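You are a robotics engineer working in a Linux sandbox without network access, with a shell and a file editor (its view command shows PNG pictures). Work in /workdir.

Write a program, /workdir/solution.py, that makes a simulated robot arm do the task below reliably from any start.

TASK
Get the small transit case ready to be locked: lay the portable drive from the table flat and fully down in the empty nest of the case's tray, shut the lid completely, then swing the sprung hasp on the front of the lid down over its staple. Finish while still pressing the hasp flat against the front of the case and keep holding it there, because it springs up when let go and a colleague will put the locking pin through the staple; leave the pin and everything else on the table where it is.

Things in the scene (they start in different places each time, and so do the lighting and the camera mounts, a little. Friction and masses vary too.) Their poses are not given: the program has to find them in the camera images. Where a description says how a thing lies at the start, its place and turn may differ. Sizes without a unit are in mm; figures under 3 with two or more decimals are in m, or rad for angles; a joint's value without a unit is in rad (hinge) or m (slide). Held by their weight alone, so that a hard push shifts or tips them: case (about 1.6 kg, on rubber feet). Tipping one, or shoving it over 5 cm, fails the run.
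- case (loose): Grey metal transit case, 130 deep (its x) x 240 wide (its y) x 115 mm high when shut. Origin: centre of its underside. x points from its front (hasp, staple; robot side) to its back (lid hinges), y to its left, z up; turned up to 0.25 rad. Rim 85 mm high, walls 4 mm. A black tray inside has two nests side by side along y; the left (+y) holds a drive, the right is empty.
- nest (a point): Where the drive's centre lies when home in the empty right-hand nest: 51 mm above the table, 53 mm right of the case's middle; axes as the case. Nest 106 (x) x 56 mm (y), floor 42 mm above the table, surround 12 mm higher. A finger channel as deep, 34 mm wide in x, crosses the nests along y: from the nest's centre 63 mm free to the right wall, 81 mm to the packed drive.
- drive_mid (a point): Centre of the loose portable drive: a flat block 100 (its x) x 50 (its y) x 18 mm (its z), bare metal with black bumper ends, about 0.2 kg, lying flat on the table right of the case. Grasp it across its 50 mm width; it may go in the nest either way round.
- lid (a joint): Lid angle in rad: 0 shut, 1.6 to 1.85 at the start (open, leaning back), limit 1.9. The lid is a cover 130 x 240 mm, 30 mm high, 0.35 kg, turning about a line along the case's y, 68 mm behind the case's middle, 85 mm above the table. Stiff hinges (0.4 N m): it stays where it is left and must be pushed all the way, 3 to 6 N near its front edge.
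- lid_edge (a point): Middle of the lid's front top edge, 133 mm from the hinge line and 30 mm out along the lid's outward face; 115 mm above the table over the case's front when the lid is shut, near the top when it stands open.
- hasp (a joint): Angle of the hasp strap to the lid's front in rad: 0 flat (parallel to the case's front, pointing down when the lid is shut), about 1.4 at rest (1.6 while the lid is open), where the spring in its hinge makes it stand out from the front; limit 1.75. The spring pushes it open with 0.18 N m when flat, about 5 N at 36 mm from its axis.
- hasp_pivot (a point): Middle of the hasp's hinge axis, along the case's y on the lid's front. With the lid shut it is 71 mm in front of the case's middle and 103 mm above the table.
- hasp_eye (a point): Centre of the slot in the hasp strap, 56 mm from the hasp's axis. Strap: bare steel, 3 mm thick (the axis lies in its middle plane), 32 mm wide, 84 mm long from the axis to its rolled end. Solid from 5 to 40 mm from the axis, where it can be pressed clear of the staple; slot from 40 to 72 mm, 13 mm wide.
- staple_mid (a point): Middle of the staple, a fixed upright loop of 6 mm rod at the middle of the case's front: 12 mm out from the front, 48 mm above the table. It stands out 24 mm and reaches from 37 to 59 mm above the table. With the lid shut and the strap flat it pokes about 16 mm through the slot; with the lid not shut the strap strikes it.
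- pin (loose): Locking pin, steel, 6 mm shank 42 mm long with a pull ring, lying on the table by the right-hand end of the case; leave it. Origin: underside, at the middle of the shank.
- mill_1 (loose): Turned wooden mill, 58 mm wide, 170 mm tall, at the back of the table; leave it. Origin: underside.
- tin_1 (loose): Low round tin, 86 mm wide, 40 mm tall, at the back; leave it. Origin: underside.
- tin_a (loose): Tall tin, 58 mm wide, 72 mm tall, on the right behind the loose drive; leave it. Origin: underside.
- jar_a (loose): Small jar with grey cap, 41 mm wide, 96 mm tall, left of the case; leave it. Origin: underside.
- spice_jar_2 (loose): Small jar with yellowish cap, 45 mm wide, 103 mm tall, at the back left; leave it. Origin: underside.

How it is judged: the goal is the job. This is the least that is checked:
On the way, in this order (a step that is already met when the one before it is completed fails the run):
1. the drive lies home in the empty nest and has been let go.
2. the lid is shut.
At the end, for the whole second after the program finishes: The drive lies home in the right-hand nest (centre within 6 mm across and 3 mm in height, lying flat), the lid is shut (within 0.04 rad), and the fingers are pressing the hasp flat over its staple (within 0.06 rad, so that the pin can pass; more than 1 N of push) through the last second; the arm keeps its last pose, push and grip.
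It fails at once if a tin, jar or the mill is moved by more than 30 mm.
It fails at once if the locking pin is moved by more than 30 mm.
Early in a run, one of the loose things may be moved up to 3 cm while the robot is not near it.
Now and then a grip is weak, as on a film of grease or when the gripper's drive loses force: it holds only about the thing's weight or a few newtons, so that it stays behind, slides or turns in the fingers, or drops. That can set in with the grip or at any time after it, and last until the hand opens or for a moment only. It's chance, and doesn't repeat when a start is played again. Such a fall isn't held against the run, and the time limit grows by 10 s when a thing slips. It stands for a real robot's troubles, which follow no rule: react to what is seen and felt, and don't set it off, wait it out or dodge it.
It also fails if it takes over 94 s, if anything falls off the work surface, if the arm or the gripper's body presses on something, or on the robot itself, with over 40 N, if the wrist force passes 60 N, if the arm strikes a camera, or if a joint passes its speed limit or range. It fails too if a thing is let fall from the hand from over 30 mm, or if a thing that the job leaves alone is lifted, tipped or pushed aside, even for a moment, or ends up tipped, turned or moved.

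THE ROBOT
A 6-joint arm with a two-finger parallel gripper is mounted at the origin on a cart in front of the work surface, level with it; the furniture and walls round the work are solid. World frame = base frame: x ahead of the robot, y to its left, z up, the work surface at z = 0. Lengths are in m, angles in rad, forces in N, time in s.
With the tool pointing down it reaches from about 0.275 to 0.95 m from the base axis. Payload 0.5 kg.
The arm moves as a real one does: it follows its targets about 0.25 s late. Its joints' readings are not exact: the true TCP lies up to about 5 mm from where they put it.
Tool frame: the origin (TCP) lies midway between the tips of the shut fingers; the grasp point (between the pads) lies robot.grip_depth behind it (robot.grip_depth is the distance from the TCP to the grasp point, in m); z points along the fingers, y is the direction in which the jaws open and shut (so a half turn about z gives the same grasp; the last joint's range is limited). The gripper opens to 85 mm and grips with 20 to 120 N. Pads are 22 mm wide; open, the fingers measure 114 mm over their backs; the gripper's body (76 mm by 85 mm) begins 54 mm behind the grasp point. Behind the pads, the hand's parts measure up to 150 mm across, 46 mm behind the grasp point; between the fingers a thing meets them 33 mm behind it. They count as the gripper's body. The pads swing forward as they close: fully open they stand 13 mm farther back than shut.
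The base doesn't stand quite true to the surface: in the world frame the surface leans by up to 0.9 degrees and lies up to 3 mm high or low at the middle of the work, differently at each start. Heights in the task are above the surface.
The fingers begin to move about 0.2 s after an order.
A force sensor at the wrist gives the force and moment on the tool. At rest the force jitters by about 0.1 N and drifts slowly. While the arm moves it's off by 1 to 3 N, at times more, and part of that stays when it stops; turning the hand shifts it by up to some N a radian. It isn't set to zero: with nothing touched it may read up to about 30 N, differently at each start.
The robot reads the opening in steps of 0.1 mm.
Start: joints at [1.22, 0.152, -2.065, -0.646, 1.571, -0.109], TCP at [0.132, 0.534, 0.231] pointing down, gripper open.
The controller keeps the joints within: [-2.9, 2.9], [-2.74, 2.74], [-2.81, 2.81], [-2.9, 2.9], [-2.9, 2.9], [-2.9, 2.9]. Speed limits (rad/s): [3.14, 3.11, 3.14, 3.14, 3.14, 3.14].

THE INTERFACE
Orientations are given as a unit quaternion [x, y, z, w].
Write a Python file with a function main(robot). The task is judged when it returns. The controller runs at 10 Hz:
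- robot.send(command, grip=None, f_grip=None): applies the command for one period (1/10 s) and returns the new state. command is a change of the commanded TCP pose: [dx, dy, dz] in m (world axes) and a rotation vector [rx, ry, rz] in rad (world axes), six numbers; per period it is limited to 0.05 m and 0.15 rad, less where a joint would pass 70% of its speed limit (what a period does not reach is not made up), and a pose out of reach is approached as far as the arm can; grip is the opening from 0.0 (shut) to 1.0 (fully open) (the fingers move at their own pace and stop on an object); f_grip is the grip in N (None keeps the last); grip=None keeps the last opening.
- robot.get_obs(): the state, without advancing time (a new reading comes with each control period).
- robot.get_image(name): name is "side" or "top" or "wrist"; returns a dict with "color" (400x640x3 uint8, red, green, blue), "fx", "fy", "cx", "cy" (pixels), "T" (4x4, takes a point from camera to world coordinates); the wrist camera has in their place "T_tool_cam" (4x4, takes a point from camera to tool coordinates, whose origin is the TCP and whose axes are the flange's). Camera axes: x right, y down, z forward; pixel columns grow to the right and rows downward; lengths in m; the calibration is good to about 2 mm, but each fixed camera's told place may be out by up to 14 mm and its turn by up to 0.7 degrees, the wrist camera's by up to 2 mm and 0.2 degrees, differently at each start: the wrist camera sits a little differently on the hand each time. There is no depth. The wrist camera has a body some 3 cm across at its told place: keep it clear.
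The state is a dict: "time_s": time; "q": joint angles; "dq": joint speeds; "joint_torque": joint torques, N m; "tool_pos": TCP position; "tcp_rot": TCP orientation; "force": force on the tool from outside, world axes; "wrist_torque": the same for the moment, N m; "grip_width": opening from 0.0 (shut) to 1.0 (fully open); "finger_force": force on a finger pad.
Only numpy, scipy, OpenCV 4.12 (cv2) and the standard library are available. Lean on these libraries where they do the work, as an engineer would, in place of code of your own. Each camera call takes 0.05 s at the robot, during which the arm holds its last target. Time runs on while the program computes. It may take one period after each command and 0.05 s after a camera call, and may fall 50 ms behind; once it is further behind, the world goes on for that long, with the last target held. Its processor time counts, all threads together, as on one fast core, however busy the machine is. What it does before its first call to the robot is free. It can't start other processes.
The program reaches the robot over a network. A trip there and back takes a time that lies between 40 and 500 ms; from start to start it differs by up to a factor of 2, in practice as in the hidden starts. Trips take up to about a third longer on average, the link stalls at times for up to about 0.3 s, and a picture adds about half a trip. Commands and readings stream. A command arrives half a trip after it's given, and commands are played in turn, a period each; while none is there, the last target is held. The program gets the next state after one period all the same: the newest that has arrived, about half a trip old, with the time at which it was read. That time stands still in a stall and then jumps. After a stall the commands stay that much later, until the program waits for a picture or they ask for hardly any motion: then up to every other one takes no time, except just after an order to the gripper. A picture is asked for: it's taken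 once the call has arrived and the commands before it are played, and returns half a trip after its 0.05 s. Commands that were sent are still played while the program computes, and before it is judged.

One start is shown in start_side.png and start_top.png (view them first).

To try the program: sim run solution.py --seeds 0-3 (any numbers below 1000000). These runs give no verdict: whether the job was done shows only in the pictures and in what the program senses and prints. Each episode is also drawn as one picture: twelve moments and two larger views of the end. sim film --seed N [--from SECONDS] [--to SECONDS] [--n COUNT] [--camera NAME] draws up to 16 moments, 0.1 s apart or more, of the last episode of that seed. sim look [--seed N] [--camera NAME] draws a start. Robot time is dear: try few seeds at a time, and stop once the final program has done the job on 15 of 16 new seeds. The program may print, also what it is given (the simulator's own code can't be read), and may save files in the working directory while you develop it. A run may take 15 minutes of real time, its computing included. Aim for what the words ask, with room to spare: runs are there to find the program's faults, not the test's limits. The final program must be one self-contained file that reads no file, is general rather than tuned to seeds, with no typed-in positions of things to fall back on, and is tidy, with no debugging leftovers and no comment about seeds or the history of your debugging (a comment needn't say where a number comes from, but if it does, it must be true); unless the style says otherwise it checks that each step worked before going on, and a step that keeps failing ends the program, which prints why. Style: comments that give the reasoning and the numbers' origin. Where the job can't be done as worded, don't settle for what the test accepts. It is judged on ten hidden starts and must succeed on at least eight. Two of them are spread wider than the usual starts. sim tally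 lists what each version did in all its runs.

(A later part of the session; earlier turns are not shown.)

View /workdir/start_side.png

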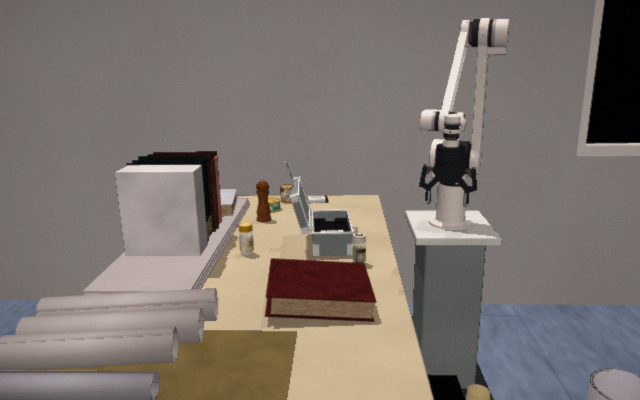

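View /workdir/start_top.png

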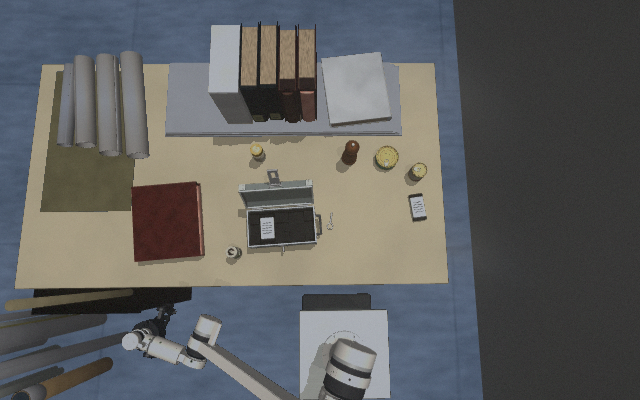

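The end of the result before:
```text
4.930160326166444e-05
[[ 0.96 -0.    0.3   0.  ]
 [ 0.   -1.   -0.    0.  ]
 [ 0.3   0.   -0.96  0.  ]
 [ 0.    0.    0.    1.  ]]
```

```bash
cd /workdir; sim run dev.py --seeds 0
```

```text
seed 0: ran (50.42 s, 0.75 s of it while the program computed)
  peaks (forces smoothed over 0.04 s; joint_speed as a share of its limit): {'wrist_N': 41.11, 'joint_speed': 0.29}
  printed:
     10.7 s  drive in hand: [ 0.4  0.2 -0.5] mm, turn [0.   0.02 0.  ] rad
     13.5 s  drive in hand: [ 0.4  0.2 -0.2] mm, turn [0.01 0.02 0.01] rad
     15.5 s  drive in hand: [ 0.3  0.3 -0.5] mm, turn [0.02 0.03 0.  ] rad
     18.1 s  drive set down 0.1 mm above home
     20.8 s  drive from home: [2.2 1.  1.1] mm, tilt 0.030 rad
     30.6 s  lid pressed down to -2.0 mm above shut
    0 [-4.85  0.51  3.03] [-86.46   0.78  68.96] [-86.83   0.    67.73]
    1 [-4.97  1.29  3.67] [-85.89   0.75  68.8 ] [-86.13   0.    67.73]
    2 [-5.29  1.48  2.61] [-85.34   0.72  68.74] [-85.43   0.    67.73]
    3 [-5.67  1.67  2.36] [-84.78   0.72  68.64] [-84.73   0.    67.73]
    4 [-5.87  1.75  2.24] [-84.19   0.72  68.55] [-84.03   0.    67.73]
    5 [-5.9   1.86  2.12] [-83.59   0.71  68.47] [-83.33   0.    67.73]
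    6 [-5.97  1.91  1.94] [-82.98   0.71  68.39] [-82.63   0.    67.73]
    7 [-6.06  1.87  1.93] [-82.36   0.71  68.33] [-81.93   0.    67.73]
    8 [-6.27  1.71  1.79] [-81.74   0.7   68.28] [-81.23   0.    67.73]
    9 [-6.34  1.61  1.89] [-81.1    0.7   68.23] [-80.53   0.    67.73]
    10 [-9.06  1.32  3.58] [-80.96   0.73  68.17] [-79.83   0.    67.73]
    11 [-9.79  0.45  4.6 ] [-80.34   0.7   68.12] [-79.13   0.    67.73]
    12 [-9.93  0.52  4.64] [-79.62   0.64  68.13] [-78.43   0.    67.73]
    13 [-9.78  0.53  4.38] [-78.9    0.59  68.13] [-77.73   0.    67.73]
    0 [-9.89  0.49  4.54] [-78.84   0.58  68.13]
    1 [-9.88  0.51  4.48] [-78.84   0.58  68.12]
    2 [-9.96  0.55  4.58] [-78.84   0.58  68.13]
    3 [-9.77  0.5   4.65] [-78.84   0.58  68.13]
    d/r52672.pkl
seed 0 drawn, picture: /workdir/pics/film_3_0.png
1 run
```

View /workdir/pics/film_3_0.png

```bash
cd /workdir; cat > show.py <<'E'
import sys,pickle,cv2,numpy as np
L,P=pickle.load(open(sys.argv[1],'rb'))
W=[]
for n,c,o in P:
    im=c['color'][:,:,::-1].copy();cv2.putText(im,'%.1f'%o['time_s'],(5,20),0,.7,(0,0,255),2);W.append(im)
while len(W)%3:W.append(W[0]*0)
cv2.imwrite('m.png',np.vstack([np.hstack(W[i:i+3]) for i in range(0,len(W),3)]))
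E
cat > log.py <<'E'
import sys,pickle,numpy as np
np.set_printoptions(precision=1,suppress=True,linewidth=150,floatmode='fixed')
L,P=pickle.load(open(sys.argv[1],'rb'));a,b=map(float,sys.argv[2:4]);st=int(sys.argv[4]) if len(sys.argv)>4 else 1
t=L[0][0]['tool_pos'].copy();f0=None
for i,(o,c,k) in enumerate(L):
    t+=c[:3]
    if a<=o['time_s']<=b:
        if f0 is None:f0=o['force']
        if i%st==0:print('%.2f'%o['time_s'],o['tool_pos']*1e3,(t-o['tool_pos'])*1e3,o['force']-f0,'%.1f %.1f'%(o['grip_width']*85,o['finger_force']),k or '')
E
python3 show.py d/r52672.pkl; python3 log.py d/r52672.pkl 7.5 11;python3 log.py d/r52672.pkl 16.5 20; python3 log.py d/r52672.pkl 24 31.5; python3 log.py d/r52672.pkl 36 40 2
```

View /workdir/m.png

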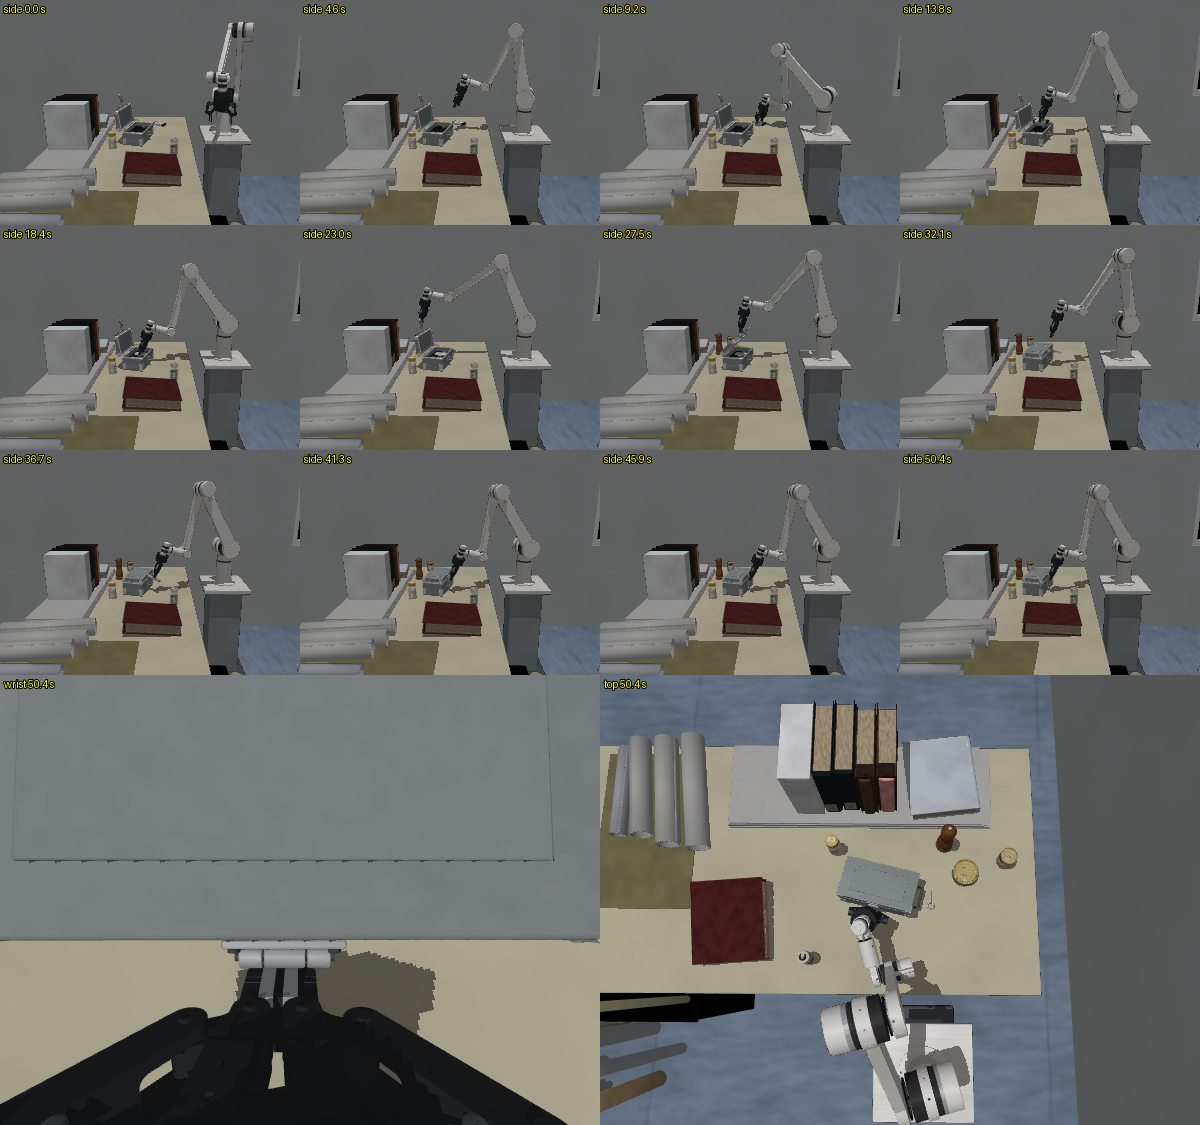

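```text
7.55 [ 461.6 -180.7   40.6] [-0.2 -0.5 -2.2] [0.0 0.0 0.0] 64.0 0.0 
7.65 [ 461.6 -180.8   40.6] [-0.2 -0.6 -4.8] [-0.0 -0.2 -0.1] 64.0 0.0 
7.75 [ 461.7 -180.8   40.2] [-0.3 -0.6 -8.4] [-0.2  0.1 -0.1] 64.0 0.0 
7.84 [ 461.7 -180.9   39.2] [ -0.4  -0.6 -11.4] [0.3 0.1 0.1] 64.0 0.0 
7.95 [ 461.7 -180.9   36.6] [ -0.4  -0.6 -12.8] [-0.1  0.1  0.2] 64.0 0.0 
8.05 [ 461.6 -180.9   33.1] [ -0.3  -0.6 -13.3] [-0.1  0.4 -0.6] 64.0 0.0 
8.14 [ 461.5 -181.0   29.6] [ -0.2  -0.7 -13.8] [-0.5 -0.3  0.1] 64.0 0.0 
8.25 [ 461.5 -181.0   25.4] [ -0.2  -0.7 -13.6] [ 0.1 -0.7  0.1] 64.0 0.0 
8.35 [ 461.5 -181.1   21.5] [ -0.2  -0.7 -13.7] [-0.7 -1.0  0.7] 64.0 0.0 
8.45 [ 461.5 -181.2   17.6] [ -0.2  -0.7 -12.5] [-0.7 -0.2  0.4] 64.0 0.0 
8.54 [ 461.5 -181.2   14.0] [ -0.2  -0.6 -10.2] [ 0.2 -0.0 -0.3] 64.0 0.0 
8.65 [ 461.4 -181.3   10.0] [-0.1 -0.6 -6.2] [-0.1 -1.3 -0.8] 64.0 0.0 
8.75 [ 461.4 -181.2    7.2] [-0.1 -0.6 -3.4] [ 0.4  0.1 -0.2] 64.0 0.0 
8.85 [ 461.4 -181.3    5.7] [-0.1 -0.6 -1.9] [-0.2  0.1 -0.6] 64.0 0.0 
8.94 [ 461.5 -181.3    5.1] [-0.2 -0.5 -1.3] [-0.0 -0.3 -0.2] 64.0 0.0 
9.05 [ 461.6 -181.4    4.9] [-0.3 -0.5 -1.1] [-0.2 -0.4 -0.1] 64.0 0.0 {'grip': 0.0, 'f_grip': 60}
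9.15 [ 461.6 -181.4    4.8] [-0.3 -0.5 -1.0] [-0.1 -0.3 -0.1] 64.0 0.0 
9.25 [ 461.6 -181.4    4.7] [-0.3 -0.5 -0.9] [-0.2 -0.1  0.1] 63.4 0.0 
9.35 [ 461.5 -181.5    4.7] [-0.2 -0.4 -0.9] [-2.4 -3.7  2.2] 49.7 1.2 
9.45 [ 462.0 -181.6    5.2] [-0.7 -0.2 -1.4] [-0.2  0.2  0.9] 48.0 64.6 
9.55 [ 462.0 -181.6    5.2] [-0.7 -0.2 -1.4] [-0.2  0.2  1.1] 48.0 64.6 
9.64 [ 462.0 -181.6    5.2] [-0.7 -0.2  0.6] [0.0 0.1 1.1] 48.0 64.6 
9.75 [ 462.0 -181.6    5.1] [-0.7 -0.2  4.7] [-0.4  0.1  3.4] 48.0 64.9 
9.85 [ 462.0 -181.6    5.1] [-0.7 -0.2 10.7] [-0.3  0.6  8.2] 48.1 65.4 
9.95 [ 461.8 -181.5    5.1] [-0.6 -0.3 14.7] [ 0.9 -0.6  4.6] 48.0 65.0 
10.04 [ 461.6 -181.4    6.1] [-0.3 -0.5 15.7] [-0.4  0.5 -2.6] 48.0 64.3 
10.14 [ 462.5 -181.9   11.7] [-1.3  0.0 10.1] [ 0.3  0.6 -2.3] 48.0 64.4 
10.25 [ 462.5 -181.8   17.4] [-1.2  0.0  4.4] [-1.1  0.1 -1.2] 48.0 64.4 
10.35 [ 462.2 -181.7   20.5] [-0.9 -0.1  1.3] [-0.0 -0.7 -1.7] 48.0 64.4 
10.43 [ 462.0 -181.6   21.5] [-0.7 -0.3  0.3] [ 0.1 -0.2 -1.5] 48.0 64.4 
10.55 [ 461.6 -181.4   21.8] [-0.3 -0.4 -0.0] [ 0.1  0.1 -1.5] 48.0 64.4 
10.82 [ 461.5 -181.3   22.2] [-0.2 -0.5  7.6] [-0.1 -0.3 -1.6] 48.0 64.4 
10.94 [ 461.3 -181.2   22.5] [-0.0 -0.6 23.4] [ 0.2 -0.3 -2.0] 48.0 64.4 
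16.50 [572.5  98.7  63.8] [-0.0 -1.9 -5.1] [0.0 0.0 0.0] 48.0 64.4 
16.59 [572.4  98.4  62.6] [ 0.1 -1.6 -5.3] [-0.4 -0.3 -0.3] 48.0 64.4 
16.70 [572.3  97.9  61.2] [ 0.2 -1.1 -5.4] [-0.3  0.1 -0.1] 48.0 64.4 
16.80 [572.2  97.6  59.9] [ 0.3 -0.8 -5.6] [0.1 0.0 0.1] 48.0 64.4 
16.90 [572.4  97.4  58.7] [ 0.1 -0.6 -5.8] [0.5 0.0 0.1] 48.0 64.4 
17.00 [572.6  97.3  57.4] [-0.1 -0.5 -5.9] [-0.1 -0.4  0.1] 48.0 64.4 
17.09 [572.6  97.3  56.1] [-0.2 -0.5 -6.1] [ 0.1 -0.3  0.6] 48.0 64.4 
17.18 [572.6  97.3  54.7] [-0.2 -0.5 -6.2] [-0.4 -0.0  0.1] 48.0 64.4 
17.30 [572.6  97.3  53.0] [-0.2 -0.5 -6.0] [-0.6 -0.2 -0.1] 48.0 64.4 
17.40 [572.6  97.3  51.6] [-0.2 -0.5 -5.5] [-0.5 -0.3 -0.0] 48.0 64.4 
17.50 [572.6  97.3  50.1] [-0.2 -0.5 -4.5] [-0.3 -0.3 -0.1] 48.0 64.4 
17.60 [573.2  97.3  49.5] [-0.8 -0.5 -3.9] [-1.4 -0.4  4.0] 48.0 64.9 
17.70 [574.1  97.4  49.4] [-1.7 -0.6 -3.8] [-2.8 -0.6  9.1] 48.1 65.4 
17.80 [574.7  97.4  49.4] [-0.6 -0.0  0.0] [-3.0 -0.3 11.4] 48.1 65.7 
17.90 [575.0  97.4  49.4] [-0.8 -0.1  0.0] [-3.3 -0.3 12.1] 48.1 65.8 
17.99 [575.1  97.5  49.5] [-1.0 -0.1 -0.0] [-2.6 -0.5  9.3] 48.1 65.4 
18.10 [575.5  97.5  49.4] [-1.3 -0.1  0.0] [-3.2 -0.6 11.7] 48.1 65.7 
18.19 [575.8  97.5  49.4] [-1.7 -0.2  0.0] [-3.5 -0.7 12.9] 48.1 65.9 {'grip': 0.7529411764705882, 'f_grip': None}
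18.30 [575.9  97.5  49.4] [-1.8 -0.2  0.0] [-1.8 -0.7 10.9] 48.1 65.6 
18.38 [575.9  97.5  49.4] [-1.8 -0.2  0.0] [-2.0 -0.4 10.4] 48.1 65.5 
18.50 [574.9  97.5  48.2] [-0.8 -0.1  1.2] [-0.7 -0.3  0.7] 57.5 0.0 
18.60 [574.8  97.5  48.1] [-0.7 -0.1  1.3] [-0.4  0.0  1.7] 64.0 0.0 
18.70 [575.0  97.5  48.9] [-0.9 -0.1  0.5] [ 0.2 -0.2  1.4] 64.0 0.0 
18.80 [575.3  97.5  49.9] [-1.2 -0.2  4.1] [-0.2  0.2  1.3] 64.0 0.0 
18.90 [575.5  97.5  50.4] [-1.3 -0.2 12.8] [-0.0 -0.2  1.3] 64.0 0.0 
19.00 [575.5  97.6  51.1] [-1.4 -0.2 25.8] [-0.3 -0.8  1.0] 64.0 0.0 
19.10 [575.3  97.5  54.1] [-1.2 -0.2 36.6] [-0.1 -0.4  1.1] 64.0 0.0 
19.19 [574.8  97.5  60.0] [-0.7 -0.1 44.4] [-1.1  0.2  1.4] 64.0 0.0 
19.30 [574.8  97.5  71.4] [-0.7 -0.1 42.1] [-1.4 -0.2  1.3] 64.0 0.0 
19.40 [575.1  97.5  84.3] [-1.0 -0.2 33.8] [-0.2 -0.8 -0.2] 64.0 0.0 
19.50 [575.5  97.6  97.2] [-9.4  0.6 28.4] [0.0 0.1 1.7] 64.0 0.0 
19.60 [575.5  97.6 107.8] [-25.6   2.0  32.8] [0.6 0.4 1.0] 64.0 0.0 
19.69 [574.2  97.4 114.4] [-40.5   3.7  41.1] [ 0.1 -0.4  0.8] 64.0 0.0 
19.79 [568.3  97.3 121.3] [-42.6   4.5  41.7] [-0.1 -0.1  0.6] 64.0 0.0 
19.90 [556.7  98.3 133.2] [-31.0   3.5  29.9] [-1.9 -1.0  1.2] 64.0 0.0 
19.99 [545.6  99.5 145.4] [-19.9   2.3  17.6] [ 0.5 -0.4  1.9] 64.0 0.0 
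24.06 [715.7  11.6 229.0] [  0.5   7.3 -23.8] [0.0 0.0 0.0] 0.0 0.0 
24.06 [715.7  11.6 229.0] [  0.9   8.9 -29.9] [0.0 0.0 0.0] 0.0 0.0 
24.06 [715.7  11.6 229.0] [  1.1  10.0 -34.0] [0.0 0.0 0.0] 0.0 0.0 
24.36 [716.1  17.8 210.8] [  0.9   4.4 -17.9] [-0.2 -0.3  1.0] 0.0 0.0 
24.46 [716.2  18.7 207.7] [  0.8   3.4 -14.7] [-0.2 -0.9  1.1] 0.0 0.0 
24.50 [716.4  19.1 206.8] [  0.6   3.1 -13.9] [ 0.1 -1.0  1.1] 0.0 0.0 
24.65 [716.9  20.6 201.7] [ 0.1  1.5 -8.7] [-0.3 -0.1  1.3] 0.0 0.0 
24.75 [716.8  21.6 197.6] [ 0.1  0.6 -4.6] [-0.4 -0.6  0.6] 0.0 0.0 
24.86 [716.9  22.2 195.0] [-2.2  0.5 -2.0] [ 0.8 -0.2  0.8] 0.0 0.0 
24.95 [717.0  22.4 194.4] [-6.8  1.3 -1.4] [ 0.6 -0.4  0.8] 0.0 0.0 
25.05 [716.5  22.7 193.8] [-12.8   2.6   0.1] [ 0.7 -0.5  1.0] 0.0 0.0 
25.15 [714.1  23.3 191.1] [-16.5   3.5   5.8] [ 0.3 -1.1  1.0] 0.0 0.0 
25.24 [710.1  24.1 189.4] [-18.6   4.1  10.3] [ 1.0 -1.7  0.9] 0.0 0.0 
25.36 [704.4  25.6 192.2] [-19.2   4.2   9.9] [-0.2 -0.5  1.2] 0.0 0.0 
25.46 [699.2  27.0 196.3] [-20.4   4.3   8.0] [-0.0  0.1  0.7] 0.0 0.0 
25.56 [693.4  28.4 199.6] [-21.1   4.5   6.5] [ 0.6 -0.2  0.5] 0.0 0.0 
25.66 [687.4  29.7 202.1] [-21.8   4.7   5.4] [ 3.6 -0.3 -1.6] 0.0 1.6 
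25.76 [681.2  31.2 204.3] [-22.2   4.8   4.3] [ 4.0 -0.3  0.2] 0.0 1.6 
25.78 [679.6  31.6 204.8] [-27.3   6.0   4.5] [ 4.1 -0.2 -0.8] 0.0 1.6 
25.78 [679.6  31.6 204.8] [-34.0   7.7   5.0] [ 4.1 -0.2 -0.8] 0.0 1.6 
26.04 [663.9  35.4 208.6] [-25.1   5.5   1.3] [ 3.1 -1.7 -0.5] 0.0 1.4 
26.16 [660.7  36.1 209.1] [-28.6   6.3   0.6] [ 4.3 -1.8 -1.1] 0.0 1.5 
26.26 [657.2  37.0 209.6] [-31.8   7.1  -0.4] [ 4.0 -1.4  0.4] 0.0 1.7 
26.36 [651.7  38.3 210.2] [-33.0   7.4  -1.9] [ 3.8 -2.1  0.5] -0.0 1.6 
26.46 [645.3  39.8 210.6] [-33.2   7.5  -3.7] [ 3.8 -1.2  0.7] -0.0 1.6 
26.56 [638.8  41.4 210.7] [-33.2   7.5  -5.6] [ 4.0 -0.9  0.5] -0.0 1.6 
26.65 [632.8  42.9 210.5] [-33.6   7.5  -7.5] [ 3.7 -0.7  1.2] -0.0 1.6 
26.76 [625.7  44.6 209.9] [-32.8   7.3  -9.4] [ 3.1 -2.2  0.8] -0.0 1.6 
26.85 [619.6  46.1 209.1] [-32.8   7.3 -11.5] [ 1.7 -1.3  1.8] -0.0 1.5 
26.92 [615.3  47.1 208.3] [-34.4   7.7 -13.9] [ 3.0 -0.7  2.1] -0.0 1.5 
26.92 [615.3  47.1 208.3] [-40.2   9.1 -17.4] [ 3.0 -0.7  2.1] -0.0 1.5 
27.16 [599.7  50.9 203.9] [-30.2   6.7 -16.9] [ 1.5 -2.2  4.6] -0.0 1.6 
27.26 [593.5  52.4 201.4] [-29.3   6.5 -18.7] [ 1.6 -1.1  5.2] -0.0 1.7 
27.36 [587.3  54.0 198.4] [-28.2   6.2 -20.2] [ 0.2 -0.7  5.4] -0.0 1.6 
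27.46 [581.1  55.5 194.8] [-26.9   5.8 -21.4] [ 0.2 -0.5  5.9] -0.0 1.5 
27.55 [575.6  56.9 191.2] [-25.9   5.6 -22.9] [0.4 0.1 4.6] -0.0 1.4 
27.66 [569.5  58.4 186.8] [-24.1   5.1 -23.9] [0.1 0.5 5.0] -0.0 1.3 
27.76 [564.2  59.7 182.6] [-22.7   4.8 -25.3] [-0.3  0.8  5.1] -0.0 1.2 
27.85 [559.6  60.8 179.1] [-21.7   4.6 -27.6] [1.4 0.0 1.6] 0.0 0.7 
27.96 [554.7  61.7 175.5] [-20.1   4.5 -30.1] [ 2.3 -1.0  1.2] 0.0 0.6 
28.06 [550.5  62.7 171.1] [-18.9   4.2 -31.9] [ 0.1 -1.1  4.9] 0.0 1.1 
28.15 [546.3  63.9 165.3] [-17.3   3.7 -32.4] [ 0.2 -0.1  2.5] -0.0 1.0 
28.26 [541.8  65.0 158.1] [-14.3   2.9 -29.6] [-1.9  0.0  2.9] -0.0 0.9 
28.36 [538.1  65.9 151.8] [-11.4   2.2 -25.4] [-1.0  0.4  3.7] -0.0 0.8 
28.42 [536.2  66.4 148.2] [ -9.5   1.8 -21.8] [-1.9 -0.1  4.0] -0.0 0.8 
28.42 [536.2  66.4 148.2] [ -9.5   1.8 -21.8] [-1.9 -0.1  4.0] -0.0 0.8 
28.42 [536.2  66.4 148.2] [ -9.5   1.8 -21.8] [-1.9 -0.1  4.0] -0.0 0.8 
28.76 [528.0  68.4 130.1] [-1.4 -0.2 -3.8] [-0.3  0.5  2.0] 0.0 0.4 
28.85 [527.4  68.5 128.4] [-0.8 -0.3 -2.5] [-0.0  0.2  1.6] 0.0 0.4 
28.95 [527.2  68.6 127.8] [-0.7 -0.4 -2.6] [-0.0  0.5  1.9] 0.0 0.4 
29.06 [527.1  68.6 127.6] [-0.8 -0.3 -3.5] [-0.2  0.5  2.2] 0.0 0.4 
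29.16 [527.0  68.6 127.2] [-0.8 -0.3 -4.3] [ 0.3 -0.1  2.2] 0.0 0.4 
29.26 [526.9  68.7 126.6] [-0.8 -0.3 -4.9] [-0.6  0.2  2.0] 0.0 0.4 
29.34 [526.7  68.7 125.8] [-0.8 -0.3 -5.3] [-0.4  0.3  2.3] 0.0 0.4 
29.45 [526.5  68.7 124.7] [-0.7 -0.3 -5.2] [-0.6  0.1  2.1] 0.0 0.4 
29.56 [526.4  68.7 123.4] [-0.7 -0.2 -5.2] [-0.5  0.2  1.5] 0.0 0.4 
29.66 [526.2  68.7 122.3] [-0.7 -0.2 -5.2] [-0.4 -0.2  1.5] 0.0 0.4 
29.76 [526.1  68.8 121.2] [-0.7 -0.2 -5.2] [-0.4  0.4  2.2] 0.0 0.4 
29.86 [525.9  68.8 120.0] [-0.7 -0.3 -5.2] [-0.1  0.3  1.8] 0.0 0.4 
29.95 [525.8  68.9 119.0] [-0.8 -0.3 -5.3] [-0.5  0.1  1.5] 0.0 0.4 
30.06 [525.8  68.9 118.0] [-1.0 -0.3 -5.5] [-4.2 -0.5  7.9] 0.0 3.4 
30.15 [526.0  68.9 117.8] [-1.2 -0.2 -6.0] [-10.3  -1.1  15.9] 0.0 7.3 
30.15 [526.0  68.9 117.8] [-0.0 -0.0 -0.0] [-10.3  -1.1  15.9] 0.0 7.3 
30.36 [526.3  68.9 117.4] [-0.3  0.0  0.4] [-22.4  -2.0  32.7] 0.0 15.9 
30.45 [526.6  68.8 117.4] [-0.6  0.1  0.4] [-20.6  -2.4  33.6] 0.0 16.3 
30.56 [526.7  68.8 117.3] [-0.7  0.1  0.4] [-21.8  -2.4  35.1] 0.0 17.0 
30.66 [526.4  68.8 117.4] [-0.4  0.1  4.9] [-13.7  -2.0  31.5] 0.0 15.1 
30.76 [526.2  68.8 117.5] [-0.2  0.1 13.6] [-7.6 -0.8 23.3] -0.0 11.0 
30.86 [525.9  68.8 117.9] [ 0.1  0.1 26.6] [ 1.4  0.1 10.7] -0.0 4.8 
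30.94 [524.3  68.8 118.3] [ 1.7  0.1 35.1] [ 0.5 -1.0  2.2] 0.0 0.2 
31.06 [522.3  68.8 124.4] [ 3.7  0.1 33.4] [-0.1 -0.5  0.2] 0.0 0.0 
31.16 [524.0  69.0 136.7] [-0.6  8.3 24.0] [0.3 0.2 0.8] 0.0 0.0 
31.25 [525.8  69.2 147.2] [-7.3 25.0 19.3] [ 1.3 -0.2  0.2] 0.0 0.0 
31.34 [526.0  70.9 154.0] [-15.0  48.5  21.3] [ 0.2 -1.1  1.7] 0.0 0.0 
31.46 [524.9  78.7 160.3] [-21.5  65.9  23.6] [-0.4 -0.6  1.8] 0.0 0.0 
36.01 [478.3 175.0 107.0] [ 0.4 -0.6 -8.0] [0.0 0.0 0.0] 0.0 0.0 
36.21 [478.3 175.0 102.2] [ 0.8 -0.6 -8.1] [-0.0 -0.7 -0.3] 0.0 0.1 
36.39 [478.2 174.9  97.8] [ 2.0 -0.8 -8.4] [-0.1  0.1 -0.1] 0.0 0.2 
36.60 [478.0 174.9  92.5] [ 4.1 -1.2 -7.5] [0.5 0.1 0.7] 0.0 0.5 
36.79 [479.7 175.2  88.3] [ 5.2 -2.1 -7.3] [-1.3 -1.1  0.8] 0.0 0.8 
37.01 [482.5 174.4  83.7] [ 5.6 -2.1 -6.2] [-1.8  0.3  0.6] -0.0 1.2 
37.20 [485.5 173.7  80.2] [ 6.5 -2.3 -5.6] [-3.1  0.4  0.3] -0.0 1.5 
37.40 [489.0 172.8  77.0] [ 7.1 -2.4 -4.7] [-3.5  1.7  0.1] -0.0 1.8 
37.61 [493.2 171.8  74.3] [ 5.1 -2.0 -2.8] [-4.5  2.5 -0.7] -0.0 2.3 
37.80 [496.5 171.0  72.8] [ 1.8 -1.2 -1.3] [-5.0  2.7  0.4] -0.0 2.6 
37.99 [498.0 170.7  72.2] [ 0.4 -0.8 -0.7] [-4.7  2.7  0.6] -0.0 2.7 
38.21 [498.3 170.6  72.1] [ 0.6 -0.9 -1.7] [-4.9  2.5  0.8] -0.0 2.7 
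38.41 [499.1 170.5  71.8] [-0.2 -0.7 -1.4] [-4.6  1.5  2.3] -0.0 2.7 
38.61 [499.5 170.4  71.6] [-0.5 -0.7 -1.2] [-4.7  1.8  2.7] -0.0 2.7 
38.81 [499.5 170.4  71.6] [ 0.1 -0.8 -1.2] [-4.6  1.9  3.4] -0.0 2.7 
39.01 [499.9 170.3  71.5] [-0.3 -0.7 -1.1] [-4.4  2.1  3.3] -0.0 2.7 
39.21 [500.0 170.2  71.5] [-0.4 -0.7 -1.1] [-4.6  2.5  3.3] -0.0 2.7 
39.41 [500.1 170.2  71.5] [ 0.2 -0.8 -1.1] [-4.6  2.5  3.0] -0.0 2.8 
39.60 [500.4 170.1  71.4] [-0.1 -0.7 -1.0] [-4.8  3.0  2.4] -0.0 2.8 
39.81 [500.5 170.1  71.4] [-0.3 -0.7 -1.0] [-4.8  2.8  2.2] -0.0 2.8 
39.99 [500.6 170.0  71.4] [ 0.4 -0.8 -1.0] [-4.6  2.9  2.1] -0.0 2.8
```

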